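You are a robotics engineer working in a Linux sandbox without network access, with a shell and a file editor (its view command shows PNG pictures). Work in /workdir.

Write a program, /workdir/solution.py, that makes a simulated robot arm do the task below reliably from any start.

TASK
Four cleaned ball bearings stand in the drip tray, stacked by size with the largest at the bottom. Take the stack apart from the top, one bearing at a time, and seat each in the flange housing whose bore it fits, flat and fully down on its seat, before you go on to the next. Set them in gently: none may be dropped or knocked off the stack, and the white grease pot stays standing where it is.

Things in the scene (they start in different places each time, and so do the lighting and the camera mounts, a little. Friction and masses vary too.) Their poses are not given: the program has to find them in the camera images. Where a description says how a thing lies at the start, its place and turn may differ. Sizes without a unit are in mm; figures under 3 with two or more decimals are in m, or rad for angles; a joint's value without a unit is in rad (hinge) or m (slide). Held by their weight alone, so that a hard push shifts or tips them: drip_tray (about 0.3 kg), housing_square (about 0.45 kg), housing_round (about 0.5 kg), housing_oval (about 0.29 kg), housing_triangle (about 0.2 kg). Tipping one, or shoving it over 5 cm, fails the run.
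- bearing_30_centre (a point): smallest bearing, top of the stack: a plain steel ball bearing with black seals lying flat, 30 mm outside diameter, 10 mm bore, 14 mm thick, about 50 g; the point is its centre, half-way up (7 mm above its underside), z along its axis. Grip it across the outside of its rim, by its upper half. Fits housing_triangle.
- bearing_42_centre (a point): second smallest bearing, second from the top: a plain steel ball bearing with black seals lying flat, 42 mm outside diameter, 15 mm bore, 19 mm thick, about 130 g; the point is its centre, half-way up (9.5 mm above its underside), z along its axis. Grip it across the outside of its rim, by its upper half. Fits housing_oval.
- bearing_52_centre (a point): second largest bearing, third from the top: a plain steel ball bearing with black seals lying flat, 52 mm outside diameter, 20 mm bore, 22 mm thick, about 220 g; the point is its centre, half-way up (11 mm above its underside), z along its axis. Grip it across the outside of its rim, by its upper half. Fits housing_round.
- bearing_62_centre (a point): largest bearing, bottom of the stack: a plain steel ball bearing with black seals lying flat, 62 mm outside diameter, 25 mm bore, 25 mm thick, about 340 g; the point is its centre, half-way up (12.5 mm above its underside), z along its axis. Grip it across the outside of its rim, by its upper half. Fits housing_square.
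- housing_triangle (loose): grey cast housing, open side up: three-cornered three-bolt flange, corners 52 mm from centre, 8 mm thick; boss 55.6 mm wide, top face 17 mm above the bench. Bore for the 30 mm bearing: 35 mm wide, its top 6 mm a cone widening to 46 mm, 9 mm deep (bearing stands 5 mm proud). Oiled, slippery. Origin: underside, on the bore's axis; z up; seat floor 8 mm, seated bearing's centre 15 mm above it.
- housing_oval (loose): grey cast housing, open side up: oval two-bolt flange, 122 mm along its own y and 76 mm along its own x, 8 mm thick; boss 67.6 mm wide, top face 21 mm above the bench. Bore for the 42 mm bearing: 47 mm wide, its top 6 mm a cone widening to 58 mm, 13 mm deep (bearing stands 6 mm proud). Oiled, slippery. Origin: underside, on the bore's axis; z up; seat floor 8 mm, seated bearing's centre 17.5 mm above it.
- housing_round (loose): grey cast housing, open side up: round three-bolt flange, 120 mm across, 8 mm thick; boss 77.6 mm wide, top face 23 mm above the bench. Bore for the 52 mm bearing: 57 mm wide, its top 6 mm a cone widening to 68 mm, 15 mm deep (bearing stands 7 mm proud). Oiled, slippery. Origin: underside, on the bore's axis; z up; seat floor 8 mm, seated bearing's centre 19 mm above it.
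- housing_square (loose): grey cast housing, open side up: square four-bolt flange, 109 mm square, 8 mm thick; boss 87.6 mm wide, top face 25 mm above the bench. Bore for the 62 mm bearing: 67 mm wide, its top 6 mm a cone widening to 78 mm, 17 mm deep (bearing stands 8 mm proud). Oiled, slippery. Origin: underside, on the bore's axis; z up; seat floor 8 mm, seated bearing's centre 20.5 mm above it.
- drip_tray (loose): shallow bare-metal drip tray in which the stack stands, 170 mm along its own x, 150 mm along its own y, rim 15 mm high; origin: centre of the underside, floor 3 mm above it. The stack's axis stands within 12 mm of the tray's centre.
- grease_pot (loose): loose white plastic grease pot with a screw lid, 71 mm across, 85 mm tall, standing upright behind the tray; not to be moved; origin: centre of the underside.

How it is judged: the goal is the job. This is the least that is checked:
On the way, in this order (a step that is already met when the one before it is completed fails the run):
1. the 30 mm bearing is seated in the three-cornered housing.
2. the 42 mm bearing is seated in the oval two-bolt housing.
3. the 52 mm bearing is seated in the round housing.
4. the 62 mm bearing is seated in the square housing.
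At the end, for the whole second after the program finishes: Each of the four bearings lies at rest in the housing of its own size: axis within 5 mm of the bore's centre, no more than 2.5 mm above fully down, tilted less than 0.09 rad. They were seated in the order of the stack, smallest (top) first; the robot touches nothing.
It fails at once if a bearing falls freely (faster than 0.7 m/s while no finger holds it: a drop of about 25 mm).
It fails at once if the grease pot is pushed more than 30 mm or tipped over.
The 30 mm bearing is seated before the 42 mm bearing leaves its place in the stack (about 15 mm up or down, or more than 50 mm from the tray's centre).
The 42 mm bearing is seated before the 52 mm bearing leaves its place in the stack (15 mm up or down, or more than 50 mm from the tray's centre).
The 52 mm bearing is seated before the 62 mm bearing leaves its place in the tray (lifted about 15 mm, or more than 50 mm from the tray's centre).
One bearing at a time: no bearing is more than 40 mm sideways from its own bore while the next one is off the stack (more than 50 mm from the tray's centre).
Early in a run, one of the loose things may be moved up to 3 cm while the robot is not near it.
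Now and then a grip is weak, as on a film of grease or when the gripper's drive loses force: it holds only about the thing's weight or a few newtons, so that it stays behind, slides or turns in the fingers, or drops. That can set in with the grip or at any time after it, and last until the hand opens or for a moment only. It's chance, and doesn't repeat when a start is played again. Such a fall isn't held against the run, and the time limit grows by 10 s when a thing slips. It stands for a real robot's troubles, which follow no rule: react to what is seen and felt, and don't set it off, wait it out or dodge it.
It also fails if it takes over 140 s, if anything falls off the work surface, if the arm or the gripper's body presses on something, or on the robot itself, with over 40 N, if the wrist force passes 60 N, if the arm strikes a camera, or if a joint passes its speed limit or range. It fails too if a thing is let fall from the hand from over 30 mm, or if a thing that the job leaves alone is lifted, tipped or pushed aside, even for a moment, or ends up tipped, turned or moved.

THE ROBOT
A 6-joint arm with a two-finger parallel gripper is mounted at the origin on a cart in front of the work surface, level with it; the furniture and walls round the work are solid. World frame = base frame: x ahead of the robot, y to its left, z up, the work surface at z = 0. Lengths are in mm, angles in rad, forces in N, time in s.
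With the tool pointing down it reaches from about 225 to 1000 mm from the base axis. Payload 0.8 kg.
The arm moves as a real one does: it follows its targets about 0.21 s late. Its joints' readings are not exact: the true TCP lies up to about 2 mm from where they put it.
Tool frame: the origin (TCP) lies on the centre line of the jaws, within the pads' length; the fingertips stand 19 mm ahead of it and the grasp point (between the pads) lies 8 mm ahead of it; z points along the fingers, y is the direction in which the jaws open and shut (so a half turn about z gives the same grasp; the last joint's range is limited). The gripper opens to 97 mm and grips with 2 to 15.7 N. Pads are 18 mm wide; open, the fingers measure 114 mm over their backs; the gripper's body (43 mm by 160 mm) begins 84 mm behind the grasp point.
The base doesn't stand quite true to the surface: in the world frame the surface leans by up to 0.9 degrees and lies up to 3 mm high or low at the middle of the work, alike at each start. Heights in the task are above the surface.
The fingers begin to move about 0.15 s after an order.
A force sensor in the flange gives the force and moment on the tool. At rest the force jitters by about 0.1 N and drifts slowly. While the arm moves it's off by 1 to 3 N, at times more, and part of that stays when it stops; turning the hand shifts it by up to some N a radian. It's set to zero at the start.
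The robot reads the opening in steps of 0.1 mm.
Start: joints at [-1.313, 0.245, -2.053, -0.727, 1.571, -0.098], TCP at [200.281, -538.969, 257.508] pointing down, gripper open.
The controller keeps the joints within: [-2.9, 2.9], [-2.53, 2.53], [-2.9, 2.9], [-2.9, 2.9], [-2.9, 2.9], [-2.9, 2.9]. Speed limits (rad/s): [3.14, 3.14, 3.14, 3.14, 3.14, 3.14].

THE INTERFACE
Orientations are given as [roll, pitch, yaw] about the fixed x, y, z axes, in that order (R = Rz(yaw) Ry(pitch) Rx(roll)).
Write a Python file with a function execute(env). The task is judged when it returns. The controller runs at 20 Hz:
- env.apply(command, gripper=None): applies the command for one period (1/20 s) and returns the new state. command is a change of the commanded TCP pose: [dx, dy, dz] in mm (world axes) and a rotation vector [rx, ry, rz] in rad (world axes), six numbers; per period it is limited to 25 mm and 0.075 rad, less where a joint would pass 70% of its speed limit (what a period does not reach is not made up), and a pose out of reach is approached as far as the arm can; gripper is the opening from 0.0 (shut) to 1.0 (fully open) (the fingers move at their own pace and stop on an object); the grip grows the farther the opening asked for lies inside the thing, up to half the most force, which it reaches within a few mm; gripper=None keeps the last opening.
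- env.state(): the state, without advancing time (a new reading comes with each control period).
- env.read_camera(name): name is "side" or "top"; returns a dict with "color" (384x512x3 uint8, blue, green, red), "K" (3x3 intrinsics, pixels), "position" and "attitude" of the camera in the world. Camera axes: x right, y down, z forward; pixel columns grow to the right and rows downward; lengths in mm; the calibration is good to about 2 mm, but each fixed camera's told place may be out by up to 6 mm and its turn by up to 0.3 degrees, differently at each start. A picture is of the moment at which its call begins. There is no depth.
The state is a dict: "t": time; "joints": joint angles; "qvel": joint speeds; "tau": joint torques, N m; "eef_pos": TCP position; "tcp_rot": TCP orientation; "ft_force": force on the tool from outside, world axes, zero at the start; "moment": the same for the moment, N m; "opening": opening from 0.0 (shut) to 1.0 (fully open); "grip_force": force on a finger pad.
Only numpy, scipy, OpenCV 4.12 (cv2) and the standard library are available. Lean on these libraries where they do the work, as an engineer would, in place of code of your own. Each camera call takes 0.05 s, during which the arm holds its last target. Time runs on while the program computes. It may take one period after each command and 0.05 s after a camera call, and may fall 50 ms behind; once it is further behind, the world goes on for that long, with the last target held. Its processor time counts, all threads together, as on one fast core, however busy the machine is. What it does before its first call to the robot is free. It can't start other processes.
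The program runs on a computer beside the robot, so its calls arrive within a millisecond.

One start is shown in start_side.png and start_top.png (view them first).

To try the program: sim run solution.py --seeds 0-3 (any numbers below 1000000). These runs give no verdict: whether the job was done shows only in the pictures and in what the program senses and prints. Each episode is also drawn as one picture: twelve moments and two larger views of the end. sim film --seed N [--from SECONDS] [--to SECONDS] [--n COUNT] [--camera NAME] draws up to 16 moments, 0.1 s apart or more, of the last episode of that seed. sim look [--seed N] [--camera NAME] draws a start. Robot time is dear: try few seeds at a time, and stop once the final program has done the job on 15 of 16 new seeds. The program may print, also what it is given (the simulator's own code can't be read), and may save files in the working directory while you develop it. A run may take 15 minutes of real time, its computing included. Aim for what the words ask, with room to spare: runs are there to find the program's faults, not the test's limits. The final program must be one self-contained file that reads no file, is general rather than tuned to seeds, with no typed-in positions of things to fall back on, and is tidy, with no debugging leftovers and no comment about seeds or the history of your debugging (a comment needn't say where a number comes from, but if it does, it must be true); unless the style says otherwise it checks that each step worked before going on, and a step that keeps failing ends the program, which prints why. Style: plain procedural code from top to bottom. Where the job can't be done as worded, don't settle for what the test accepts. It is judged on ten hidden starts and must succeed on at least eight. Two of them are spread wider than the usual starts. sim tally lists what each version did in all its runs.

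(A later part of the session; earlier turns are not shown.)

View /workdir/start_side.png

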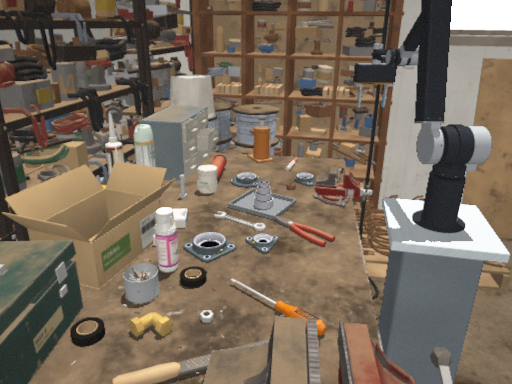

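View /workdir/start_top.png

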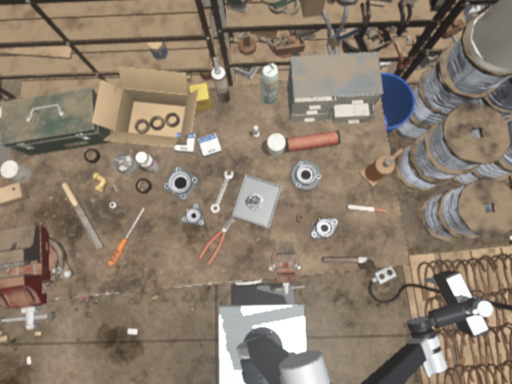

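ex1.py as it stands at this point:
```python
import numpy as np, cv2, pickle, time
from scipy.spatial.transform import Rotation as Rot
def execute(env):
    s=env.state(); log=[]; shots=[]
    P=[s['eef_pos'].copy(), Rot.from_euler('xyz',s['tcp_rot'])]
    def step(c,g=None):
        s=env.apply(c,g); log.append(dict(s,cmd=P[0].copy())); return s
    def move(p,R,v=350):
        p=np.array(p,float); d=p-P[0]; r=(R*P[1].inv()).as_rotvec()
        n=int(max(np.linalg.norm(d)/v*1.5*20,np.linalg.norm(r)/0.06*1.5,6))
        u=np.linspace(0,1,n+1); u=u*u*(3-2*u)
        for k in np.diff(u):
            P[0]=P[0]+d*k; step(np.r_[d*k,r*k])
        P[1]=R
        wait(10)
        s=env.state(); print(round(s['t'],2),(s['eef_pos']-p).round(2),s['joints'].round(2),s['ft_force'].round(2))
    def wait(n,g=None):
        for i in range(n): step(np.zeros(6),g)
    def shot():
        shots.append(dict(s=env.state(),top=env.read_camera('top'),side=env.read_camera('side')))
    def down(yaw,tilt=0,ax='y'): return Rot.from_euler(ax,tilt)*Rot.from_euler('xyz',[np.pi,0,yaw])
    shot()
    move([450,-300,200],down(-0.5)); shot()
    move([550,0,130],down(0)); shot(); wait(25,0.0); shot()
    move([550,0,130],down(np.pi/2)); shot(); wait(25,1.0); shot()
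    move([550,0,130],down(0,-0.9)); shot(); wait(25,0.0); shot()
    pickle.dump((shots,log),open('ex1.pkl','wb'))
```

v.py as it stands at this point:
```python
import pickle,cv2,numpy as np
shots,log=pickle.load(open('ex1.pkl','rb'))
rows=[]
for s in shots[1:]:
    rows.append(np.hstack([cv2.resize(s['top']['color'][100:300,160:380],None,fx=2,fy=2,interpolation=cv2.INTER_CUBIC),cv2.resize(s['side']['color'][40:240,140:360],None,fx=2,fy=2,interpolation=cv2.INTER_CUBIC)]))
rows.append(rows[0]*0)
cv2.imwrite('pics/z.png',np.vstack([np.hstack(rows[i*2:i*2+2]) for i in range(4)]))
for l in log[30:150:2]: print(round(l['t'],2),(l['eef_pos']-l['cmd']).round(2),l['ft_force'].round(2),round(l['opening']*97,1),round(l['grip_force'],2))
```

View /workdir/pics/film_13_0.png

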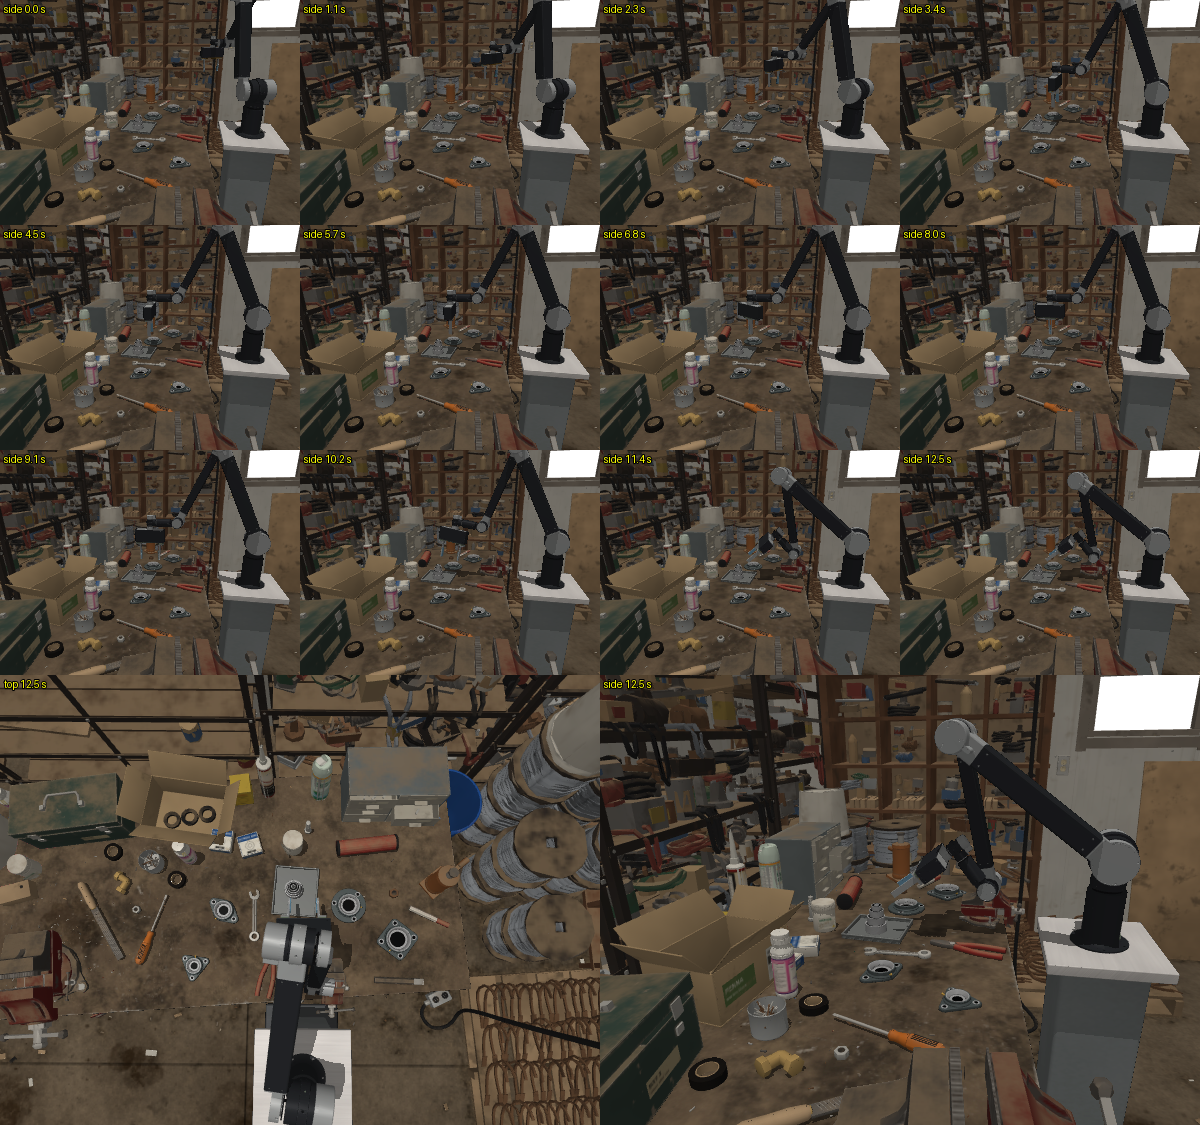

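```bash
cd /workdir; python3 - <<'E'
s=open('ex1.py').read()
i=s.index("    shot()\n    move([450"); j=s.index("    pickle.dump")
s=s[:i]+"""    shot()
    move([450,-350,130],down(-0.66)); shot(); wait(25,0.0); shot()
    move([550,0,130],down(0)); shot(); wait(25,1.0); shot()
    move([550,0,130],down(np.pi/2)); shot(); wait(25,0.0); shot()
    move([450,300,130],down(np.pi/2)); shot(); wait(25,1.0); shot()
"""+s[j:]
open('ex1.py','w').write(s)
E
sim run ex1.py --seeds 0
cat > v.py <<'E'
import pickle,cv2,numpy as np
from scipy.spatial.transform import Rotation as Rot
shots,log=pickle.load(open('ex1.pkl','rb'))
def proj(c,p):
    q=(p-c['position'])@Rot.from_euler('xyz',c['attitude']).as_matrix(); return (c['K']@q)[:2]/q[2]
rows=[]
for s in shots[1:]:
    r=[]
    for n in ('top','side'):
        u=proj(s[n],s['s']['eef_pos']+[0,0,50])
        r.append(cv2.resize(cv2.getRectSubPix(s[n]['color'],(90,90),tuple(u.round())),None,fx=5,fy=5,interpolation=cv2.INTER_CUBIC))
    rows.append(np.hstack(r))
cv2.imwrite('pics/z.png',np.vstack([np.hstack(rows[i*2:i*2+2]) for i in range(4)]))
for l in log[20:170:2]: print(round(l['t'],2),(l['eef_pos']-l['cmd']).round(2),l['ft_force'].round(2),round(l['opening']*97,1),round(l['grip_force'],2))
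E
python3 v.py
```

View /workdir/pics/z.png

```text
seed 0: ran (15.45 s)
  peaks (forces smoothed over 0.04 s; joint_speed as a share of its limit): {'wrist_N': 0.72, 'joint_speed': 0.38}
  printed:
    2.0 [-0.49 -0.68  1.05] [-0.76  0.47 -2.17 -1.07  1.57 -0.1 ] [-4.22 -0.13 -0.43]
    5.5 [-0.19 -0.97  0.8 ] [-0.1   0.45 -2.22 -1.1   1.57 -0.1 ] [-8.64 -3.79 -0.52]
    9.4 [ 0.24 -0.1   0.7 ] [-0.1   0.45 -2.22 -1.1   1.57 -1.67] [-5.620e+00 -1.445e+01  1.000e-02]
    12.7 [ 0.12 -1.14  0.8 ] [ 0.48  0.44 -2.24 -1.11  1.57 -1.09] [ -5.25 -14.26  -0.28]
seed 0 drawn, picture: /workdir/pics/film_14_0.png
1 run
1.15 [-47.33 -39.72  28.25] [-2.25  0.07 -0.29] 97.0 0.0
1.25 [-41.41 -35.04  25.15] [-3.8  -0.11  0.08] 97.0 0.0
1.35 [-33.99 -27.68  20.13] [-4.26  0.81 -1.97] 97.0 0.0
1.45 [-25.27 -17.63  13.1 ] [-3.99 -1.25 -0.5 ] 97.0 0.0
1.55 [-14.81  -7.21   5.82] [-4.31  0.76 -0.48] 97.0 0.0
1.65 [-6.79 -2.6   2.62] [-3.47  0.73 -0.12] 97.0 0.0
1.75 [-2.88 -1.14  1.59] [-3.99  0.33 -0.99] 97.0 0.0
1.85 [-1.32 -0.77  1.27] [-4.02 -0.08 -0.53] 97.0 0.0
1.95 [-0.67 -0.7   1.12] [-3.88  0.03 -0.47] 97.0 0.0
2.15 [-0.18 -0.61  0.9 ] [-4.46  0.25 -1.12] 97.0 0.0
2.25 [-0.06 -0.56  0.83] [-4.67  0.29 -0.87] 97.0 0.0
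2.35 [ 0.02 -0.51  0.8 ] [-4.56  0.02 -0.66] 87.8 0.0
2.45 [ 0.07 -0.47  0.78] [-4.72  0.33 -0.95] 73.7 0.0
2.55 [ 0.1  -0.46  0.77] [-4.58  0.01 -1.08] 58.9 0.0
2.65 [ 0.11 -0.44  0.76] [-4.33  0.14 -1.01] 44.0 0.0
2.75 [ 0.12 -0.44  0.76] [-4.79  0.1  -0.88] 29.1 0.0
2.85 [ 0.12 -0.44  0.76] [-4.7   0.   -0.97] 14.3 0.0
2.95 [ 0.12 -0.44  0.76] [-4.58  0.13 -1.  ] 2.4 0.0
3.05 [ 0.12 -0.44  0.76] [-4.36  0.06 -0.97] 0.5 0.0
3.15 [ 0.13 -0.44  0.76] [-4.31 -0.03 -1.23] 0.5 0.0
3.25 [ 0.12 -0.44  0.76] [-4.35 -0.08 -0.8 ] 0.5 0.0
3.35 [ 0.12 -0.44  0.76] [-4.38  0.01 -0.62] 0.5 0.0
3.55 [-1.07 -4.63  0.76] [-4.35 -0.07 -0.74] 0.5 0.0
3.65 [ -3.44 -15.46   0.92] [-5.03 -0.46 -0.98] 0.5 0.0
3.75 [ -4.99 -29.63   1.29] [-4.77 -0.78 -0.65] 0.5 0.0
3.85 [ -8.57 -41.05  -0.96] [-4.27 -1.4   0.08] 0.5 0.0
3.95 [-12.41 -50.03  -1.7 ] [-5.26 -0.41 -0.8 ] 0.5 0.0
4.05 [-14.51 -58.16  -1.27] [-5.16 -0.99 -0.08] 0.5 0.0
4.15 [-15.91 -64.24  -1.1 ] [-5.39 -2.02 -0.74] 0.5 0.0
4.25 [-16.75 -68.01  -1.05] [-5.59 -2.46  0.73] 0.5 0.0
4.35 [-17.   -69.46  -1.01] [-6.12 -2.85 -1.69] 0.5 0.0
4.45 [-16.68 -68.57  -0.98] [-6.03 -0.93 -1.51] 0.5 0.0
4.55 [-15.85 -65.3   -0.97] [-5.7  -0.72 -1.52] 0.5 0.0
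4.65 [-15.8  -59.24  -0.97] [-6.4  -2.43 -0.78] 0.5 0.0
4.75 [-15.93 -50.73  -0.58] [-8.41 -4.05  0.36] 0.5 0.0
4.85 [-13.06 -40.53   1.35] [-7.68 -4.04 -0.88] 0.5 0.0
4.95 [ -9.55 -27.88   1.89] [-7.46 -2.97 -0.36] 0.5 0.0
5.05 [ -5.85 -13.96   1.77] [-8.23 -3.44 -0.54] 0.5 0.0
5.15 [-2.9  -5.8   1.51] [-9.75 -3.82 -0.91] 0.5 0.0
5.25 [-1.34 -2.52  1.17] [-8.58 -4.55 -0.07] 0.5 0.0
5.35 [-0.65 -1.43  0.93] [-8.26 -3.17  0.  ] 0.5 0.0
5.45 [-0.3  -1.07  0.83] [-8.5  -3.68 -0.1 ] 0.5 0.0
5.65 [-0.01 -0.76  0.77] [-8.7  -3.6  -0.15] 0.5 0.0
5.75 [ 0.05 -0.65  0.76] [-8.28 -3.87 -0.4 ] 0.5 0.0
5.85 [ 0.08 -0.56  0.76] [-8.37 -3.71 -0.42] 9.6 0.0
5.95 [ 0.1  -0.5   0.76] [-8.16 -3.8  -0.41] 23.8 0.0
6.05 [ 0.11 -0.46  0.76] [-8.42 -3.82 -0.27] 38.6 0.0
6.15 [ 0.12 -0.45  0.76] [-8.15 -3.75 -0.53] 53.5 0.0
6.25 [ 0.12 -0.45  0.75] [-8.37 -3.59 -0.39] 68.4 0.0
6.35 [ 0.12 -0.44  0.76] [-8.24 -3.55 -0.28] 83.3 0.0
6.45 [ 0.12 -0.44  0.76] [-8.38 -3.59 -0.43] 94.8 0.0
6.55 [ 0.12 -0.44  0.76] [-8.27 -3.71 -0.41] 96.7 0.0
6.65 [ 0.12 -0.44  0.76] [-8.39 -3.7  -0.61] 97.0 0.0
6.75 [ 0.12 -0.44  0.77] [-8.13 -3.48 -0.16] 97.0 0.0
6.85 [ 0.12 -0.44  0.76] [-8.13 -3.67 -0.3 ] 97.0 0.0
7.05 [ 0.12 -0.44  0.76] [-8.26 -3.73 -0.34] 97.0 0.0
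7.15 [ 0.12 -0.44  0.76] [-8.38 -3.61 -0.21] 97.0 0.0
7.25 [ 0.12 -0.44  0.76] [-8.36 -3.71 -1.22] 97.0 0.0
7.35 [ 0.12 -0.44  0.76] [-8.17 -4.2   0.21] 97.0 0.0
7.45 [ 0.12 -0.44  0.76] [-8.71 -4.31 -0.54] 97.0 0.0
7.55 [ 0.12 -0.44  0.76] [-8.56 -4.31 -0.26] 97.0 0.0
7.65 [ 0.12 -0.44  0.76] [-9.62 -5.96 -0.29] 97.0 0.0
7.75 [ 0.13 -0.44  0.76] [-9.89 -6.1   0.04] 97.0 0.0
7.85 [ 0.12 -0.44  0.76] [-8.81 -6.95  0.23] 97.0 0.0
7.95 [ 0.01 -0.43  0.68] [-10.22  -7.66   0.38] 97.0 0.0
8.05 [ 0.01 -0.42  0.67] [-9.39 -8.08 -0.84] 97.0 0.0
8.15 [-0.04 -0.42  0.64] [-10.1  -10.37  -0.17] 97.0 0.0
8.25 [-0.13 -0.4   0.56] [ -8.97 -11.6    0.05] 97.0 0.0
8.35 [-0.19 -0.32  0.51] [ -9.24 -12.61   0.3 ] 97.0 0.0
8.45 [-0.25 -0.29  0.46] [ -8.77 -12.01   0.36] 97.0 0.0
8.55 [-0.31 -0.27  0.42] [ -7.68 -12.78  -0.38] 97.0 0.0
8.65 [-0.36 -0.25  0.38] [ -7.24 -14.65  -0.63] 97.0 0.0
8.75 [-0.41 -0.24  0.34] [ -5.83 -13.25  -0.27] 97.0 0.0
8.85 [-0.45 -0.24  0.3 ] [ -6.79 -13.58  -0.56] 97.0 0.0
8.95 [-0.47 -0.23  0.29] [ -7.28 -14.86  -0.26] 97.0 0.0
```

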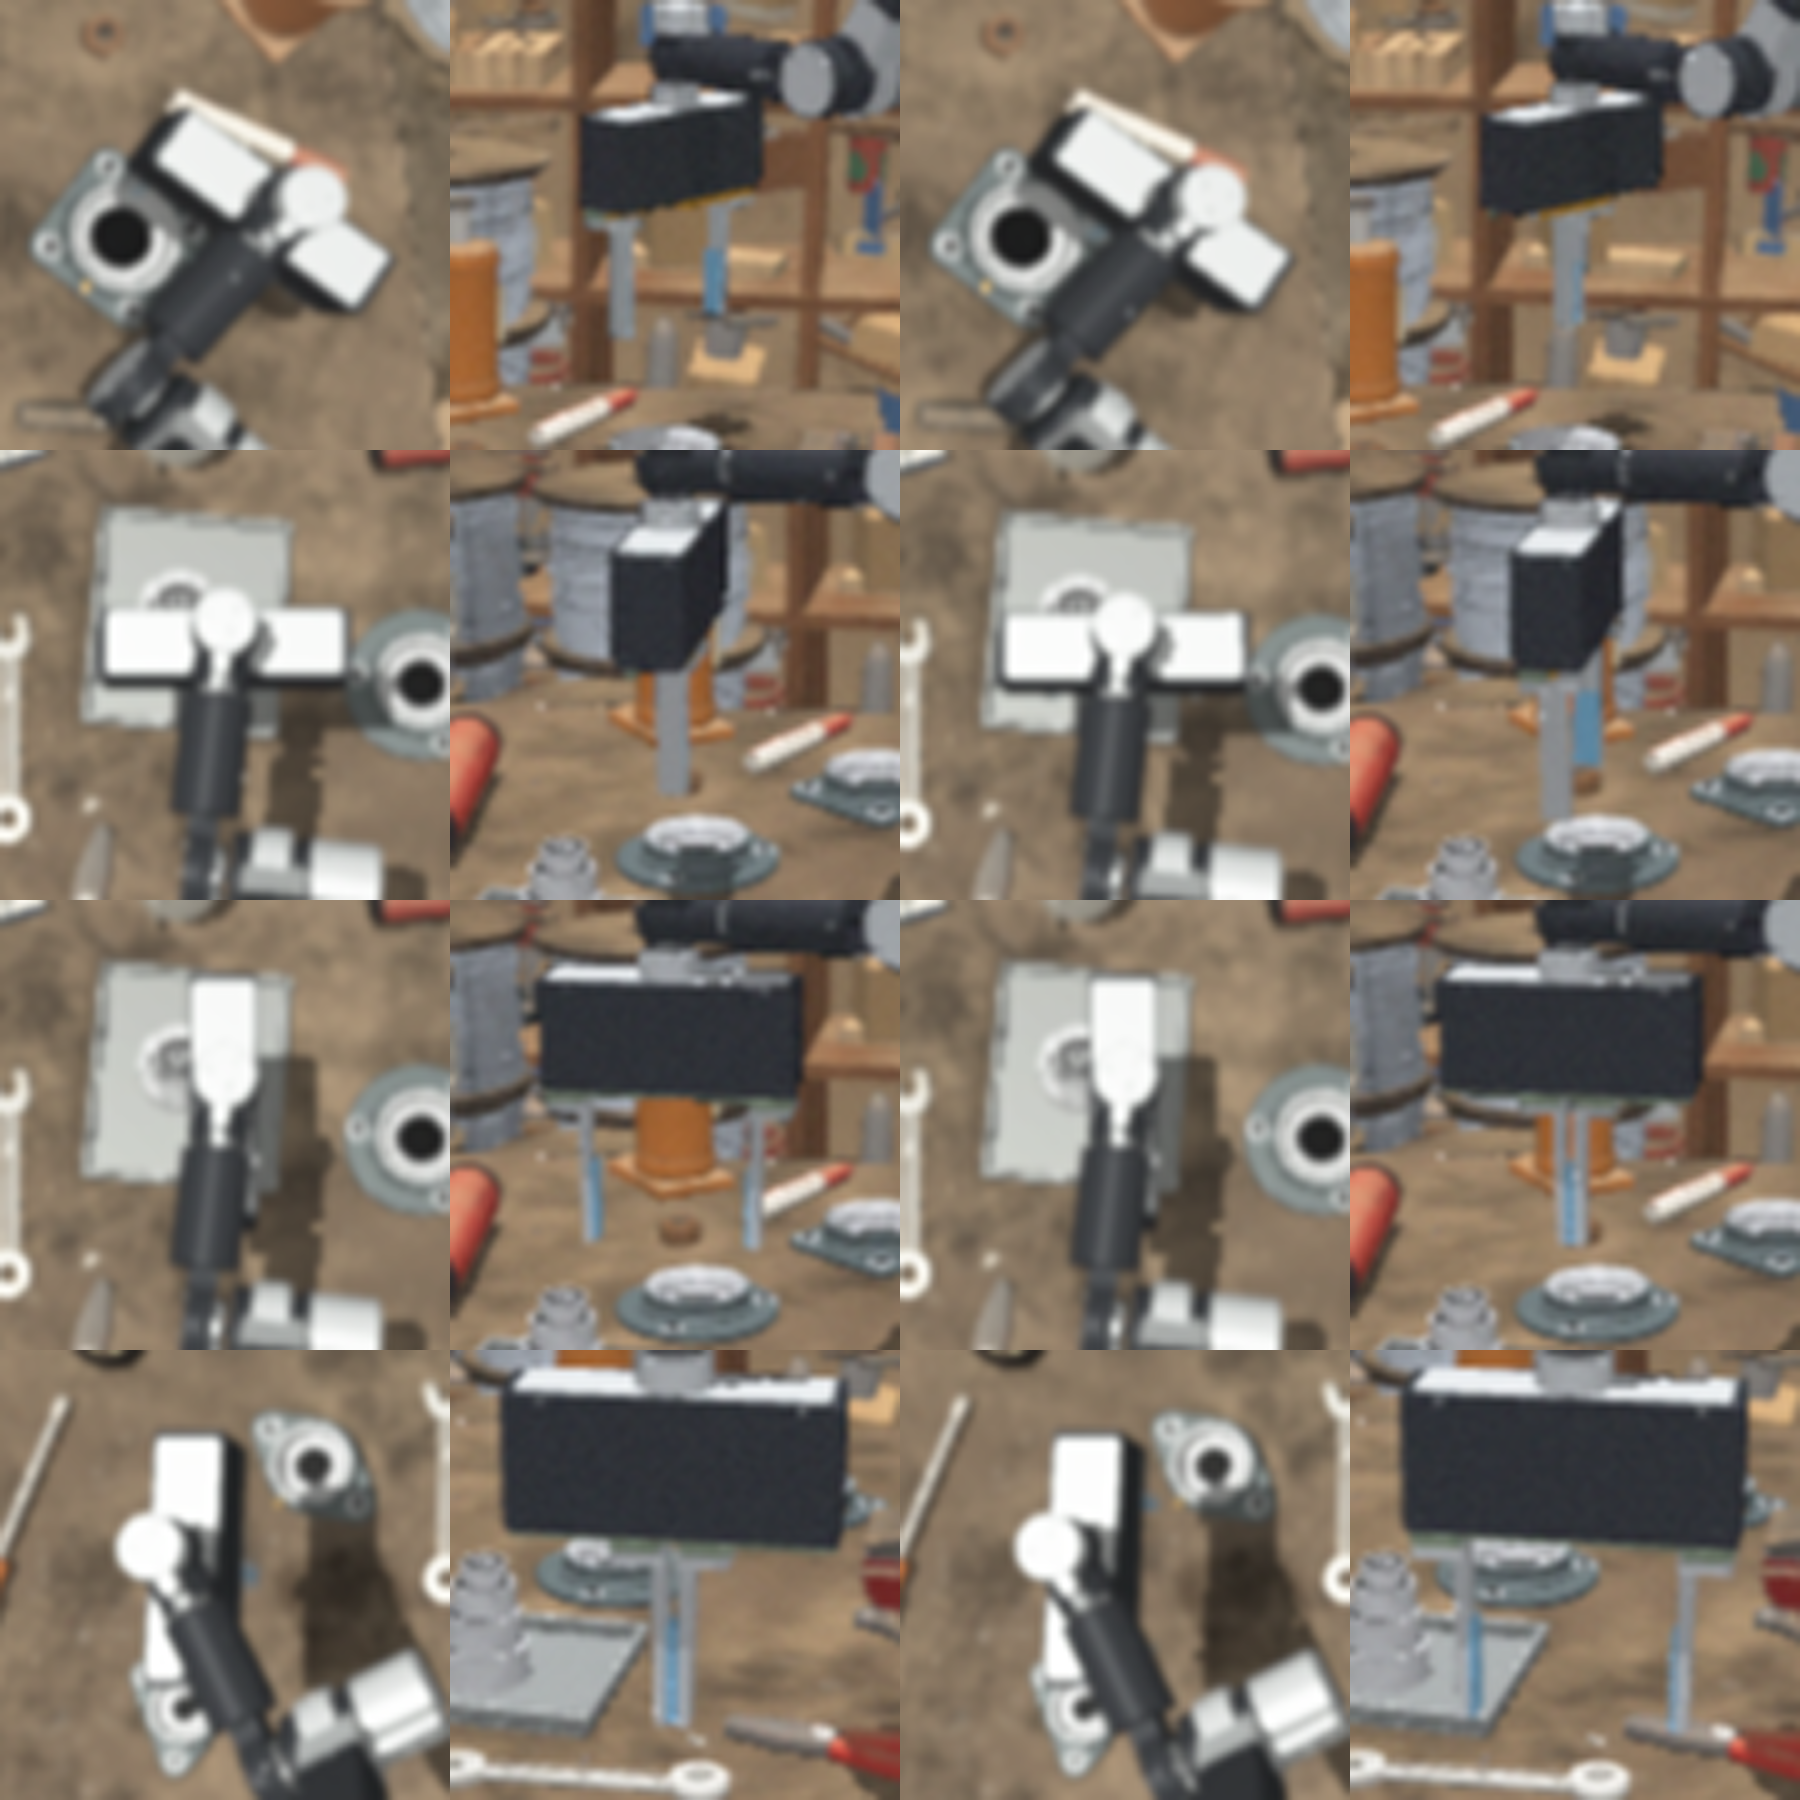

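```bash
cd /workdir; cat > lib.py <<'E'
import pickle,cv2,numpy as np
from scipy.spatial.transform import Rotation as Rot
def proj(c,p):
    q=(np.asarray(p,float)-c['position'])@Rot.from_euler('xyz',c['attitude']).as_matrix()@c['K'].T
    return q[...,:2]/q[...,2:]
def ortho(c,ctr,half,res,z,img=None,interp=cv2.INTER_CUBIC):
    hx,hy=np.broadcast_to(half,2)
    X,Y=np.meshgrid(ctr[0]+np.arange(-hx,hx+res/2,res),ctr[1]+np.arange(-hy,hy+res/2,res),indexing='ij')
    u=proj(c,np.dstack([X,Y,X*0+z])).astype(np.float32)
    return cv2.remap(c['color'] if img is None else img,u,None,interp),X,Y
E
cat > v.py <<'E'
from lib import *
from scipy import ndimage as ni
rows=[]
for i in range(12):
    c=pickle.load(open(f'data/s{i}.pkl','rb'))['top']
    im,X,Y=ortho(c,(520,0),(280,600),2,8)
    g=im.astype(np.float32).mean(2)
    row=[];out=[]
    for rd,rb in((9,25),(13,31),(17.5,36),(22,41)):
        n=int(rb/2)+1; r=2*np.hypot(*np.mgrid[-n:n+1,-n:n+1])
        t=cv2.GaussianBlur((r>rd).astype(np.float32),(0,0),1.5)
        m=cv2.matchTemplate(g,t,cv2.TM_CCOEFF_NORMED,mask=(r<rb-3).astype(np.float32))
        m=np.pad(np.nan_to_num(m),n)
        k=np.unravel_index(m.argmax(),m.shape); p=(X[k],Y[k]); 
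        m2=m.copy(); m2[np.hypot(X-p[0],Y-p[1])<30]=0
        out.append((int(p[0]),int(p[1]),round(float(m.max()),2),round(float(m2.max()),2)))
        row.append(ortho(c,p,70,0.7,8)[0])
    f=im.astype(np.float32); gr=(f[...,0]/(f[...,2]+1)>0.92)&(g>70)
    b=cv2.blur(gr.astype(np.float32),(75,75)); b[(abs(Y)>300)|(X>720)|(X<380)]=0;k=np.unravel_index(b.argmax(),b.shape)
    row.append(ortho(c,(X[k],Y[k]),50,0.5,3)[0])
    print(i,out,X[k],Y[k],b.max())
    rows.append(np.hstack(row))
cv2.imwrite('pics/z.png',np.hstack([np.vstack(rows[:6]),np.vstack(rows[6:])]))
E
python3 v.py
```

View /workdir/pics/z.png

```text
0 [(360, 370, 0.95, 0.92), (540, 262, 0.94, 0.83), (568, -156, 0.98, 0.84), (450, -322, 0.97, 0.86)] 612.0 30.0 0.9923556
1 [(558, -174, 0.97, 0.87), (536, 384, 0.98, 0.84), (360, 366, 0.97, 0.79), (446, -272, 0.95, 0.85)] 574.0 48.0 0.87964445
2 [(632, -250, 0.95, 0.89), (352, 404, 0.94, 0.86), (438, -224, 0.95, 0.8), (472, 324, 0.89, 0.85)] 626.0 88.0 0.9528889
3 [(564, 396, 0.95, 0.91), (512, -386, 0.94, 0.94), (370, 262, 0.94, 0.84), (618, -286, 0.96, 0.88)] 534.0 -100.0 0.94346666
4 [(424, -202, 0.96, 0.89), (378, 238, 0.95, 0.94), (580, 358, 0.96, 0.84), (586, -284, 0.97, 0.87)] 514.0 -18.0 0.89048886
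5 [(680, -212, 0.95, 0.89), (450, 292, 0.95, 0.94), (570, 334, 0.97, 0.83), (480, -270, 0.95, 0.85)] 576.0 -16.0 0.9633778
6 [(440, -190, 0.94, 0.91), (628, 266, 0.94, 0.94), (464, 216, 0.96, 0.83), (596, -270, 0.95, 0.85)] 658.0 -96.0 0.92017776
7 [(556, -168, 0.95, 0.91), (414, 382, 0.95, 0.86), (570, 206, 0.95, 0.82), (438, -422, 0.95, 0.8)] 648.0 -6.0 1.0
8 [(532, 304, 0.97, 0.89), (520, -406, 0.96, 0.94), (414, -278, 0.97, 0.84), (614, 186, 0.97, 0.85)] 606.0 -74.0 0.48942223
9 [(436, -220, 0.95, 0.87), (610, 362, 0.94, 0.83), (534, -322, 0.95, 0.83), (322, 398, 0.96, 0.82)] 586.0 14.0 0.9249778
10 [(458, -278, 0.97, 0.89), (522, -180, 0.96, 0.94), (614, 360, 0.98, 0.84), (410, 280, 0.97, 0.87)] 566.0 36.0 0.9571556
11 [(518, 210, 0.91, 0.91), (518, -342, 0.94, 0.93), (476, 388, 0.91, 0.84), (420, -234, 0.94, 0.85)] 512.0 -56.0 0.8896
```

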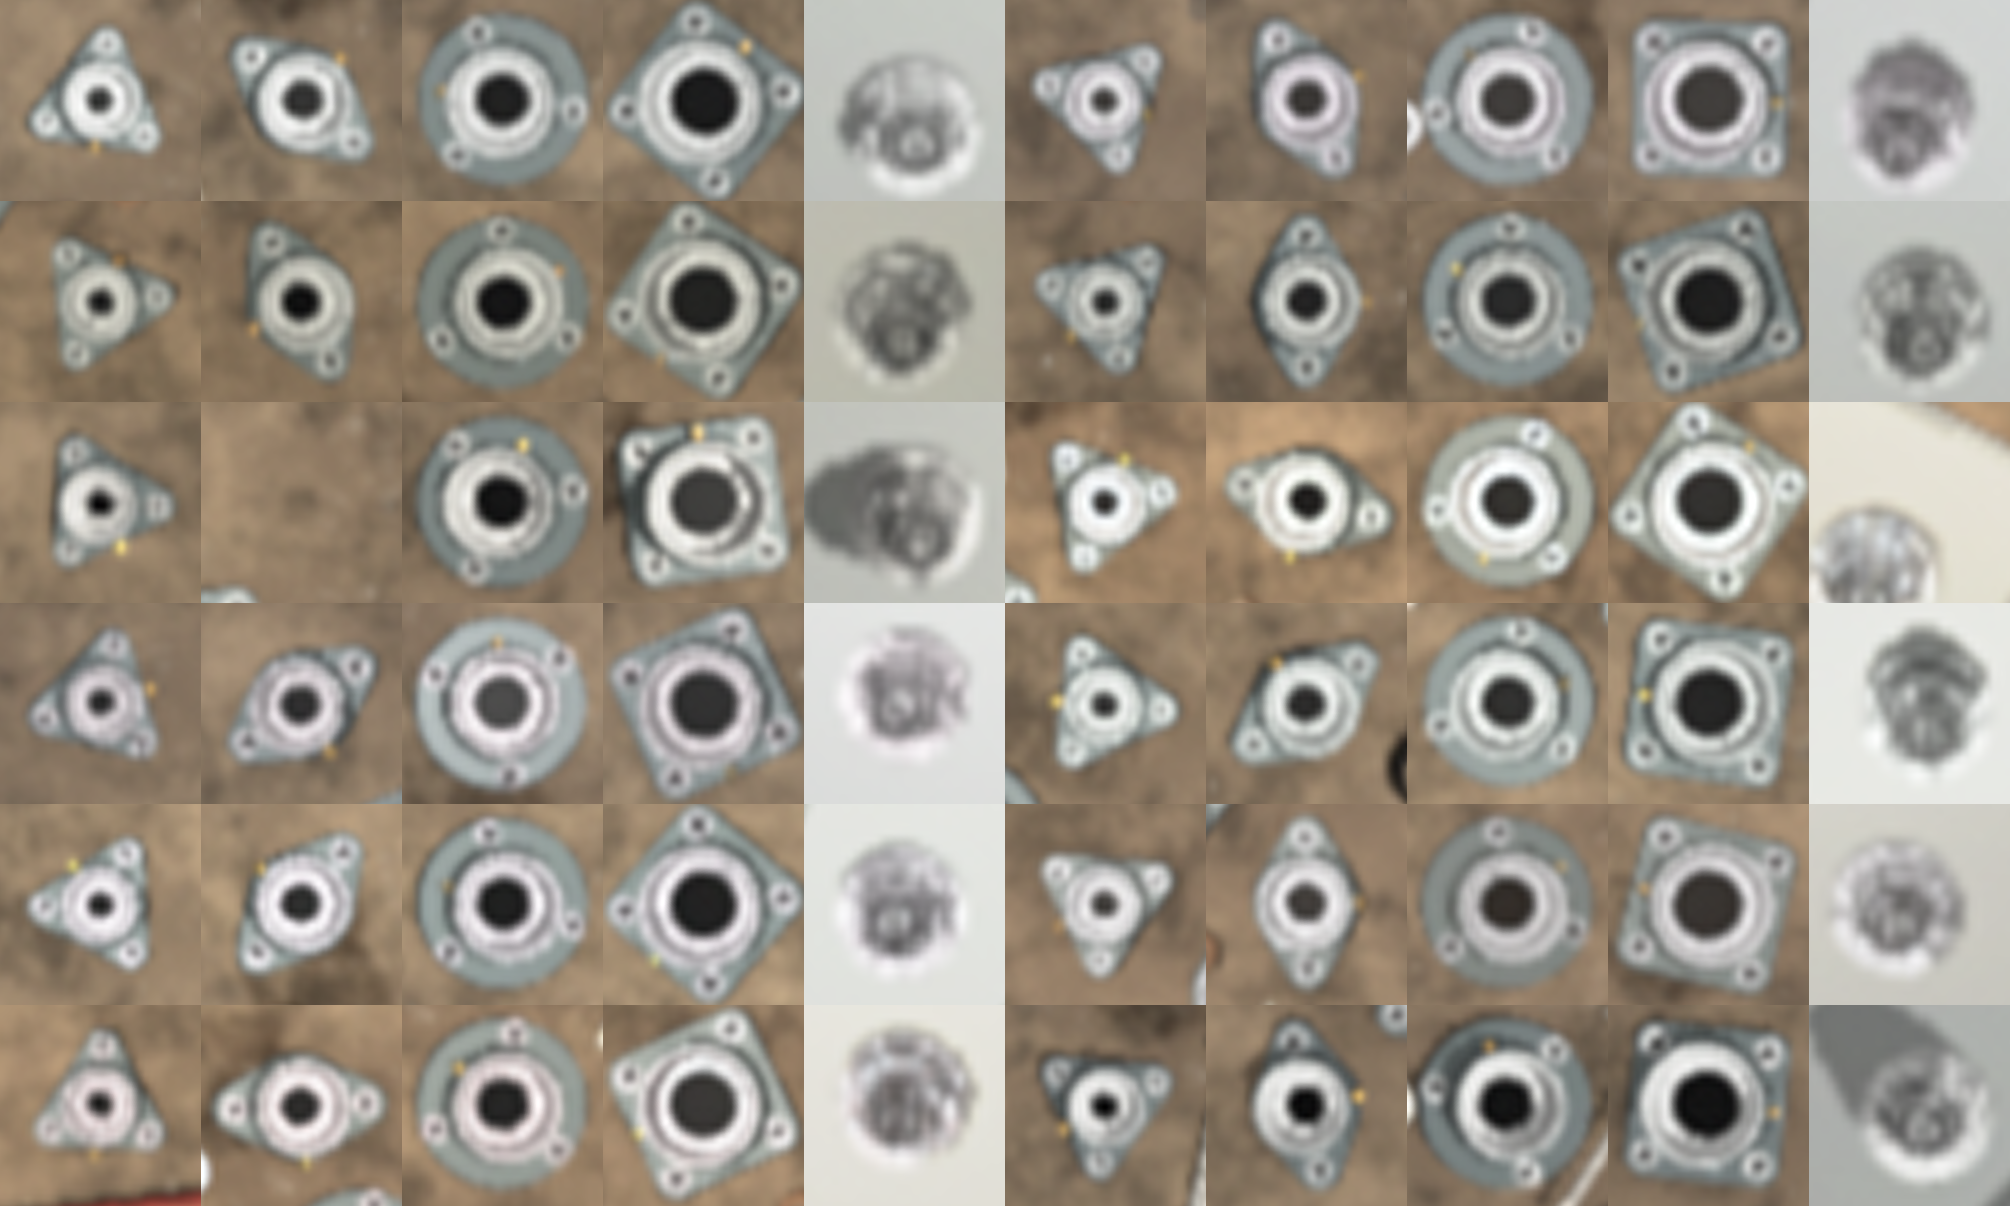

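```bash
cd /workdir; cat > v.py <<'E'
from lib import *
P=[(620,24),(574,48),(626,93),(532,-94),(518,-20),(572,-12),(660,-96),(654,0),(635,-105),(575,24),(570,28),(518,-48)]
rows=[]
for i in range(12):
    d=pickle.load(open(f'data/s{i}.pkl','rb'));r=[]
    for n,w in(('top',32),('side',44)):
        u=proj(d[n],[*P[i],40])
        r.append(cv2.resize(cv2.getRectSubPix(d[n]['color'],(w+1,w+1),tuple(u.round())),(330,330),interpolation=cv2.INTER_NEAREST))
    rows.append(np.hstack(r))
cv2.imwrite('pics/z.png',np.vstack([np.hstack(rows[i*3:i*3+3]) for i in range(4)]))
E
python3 v.py
```

View /workdir/pics/z.png

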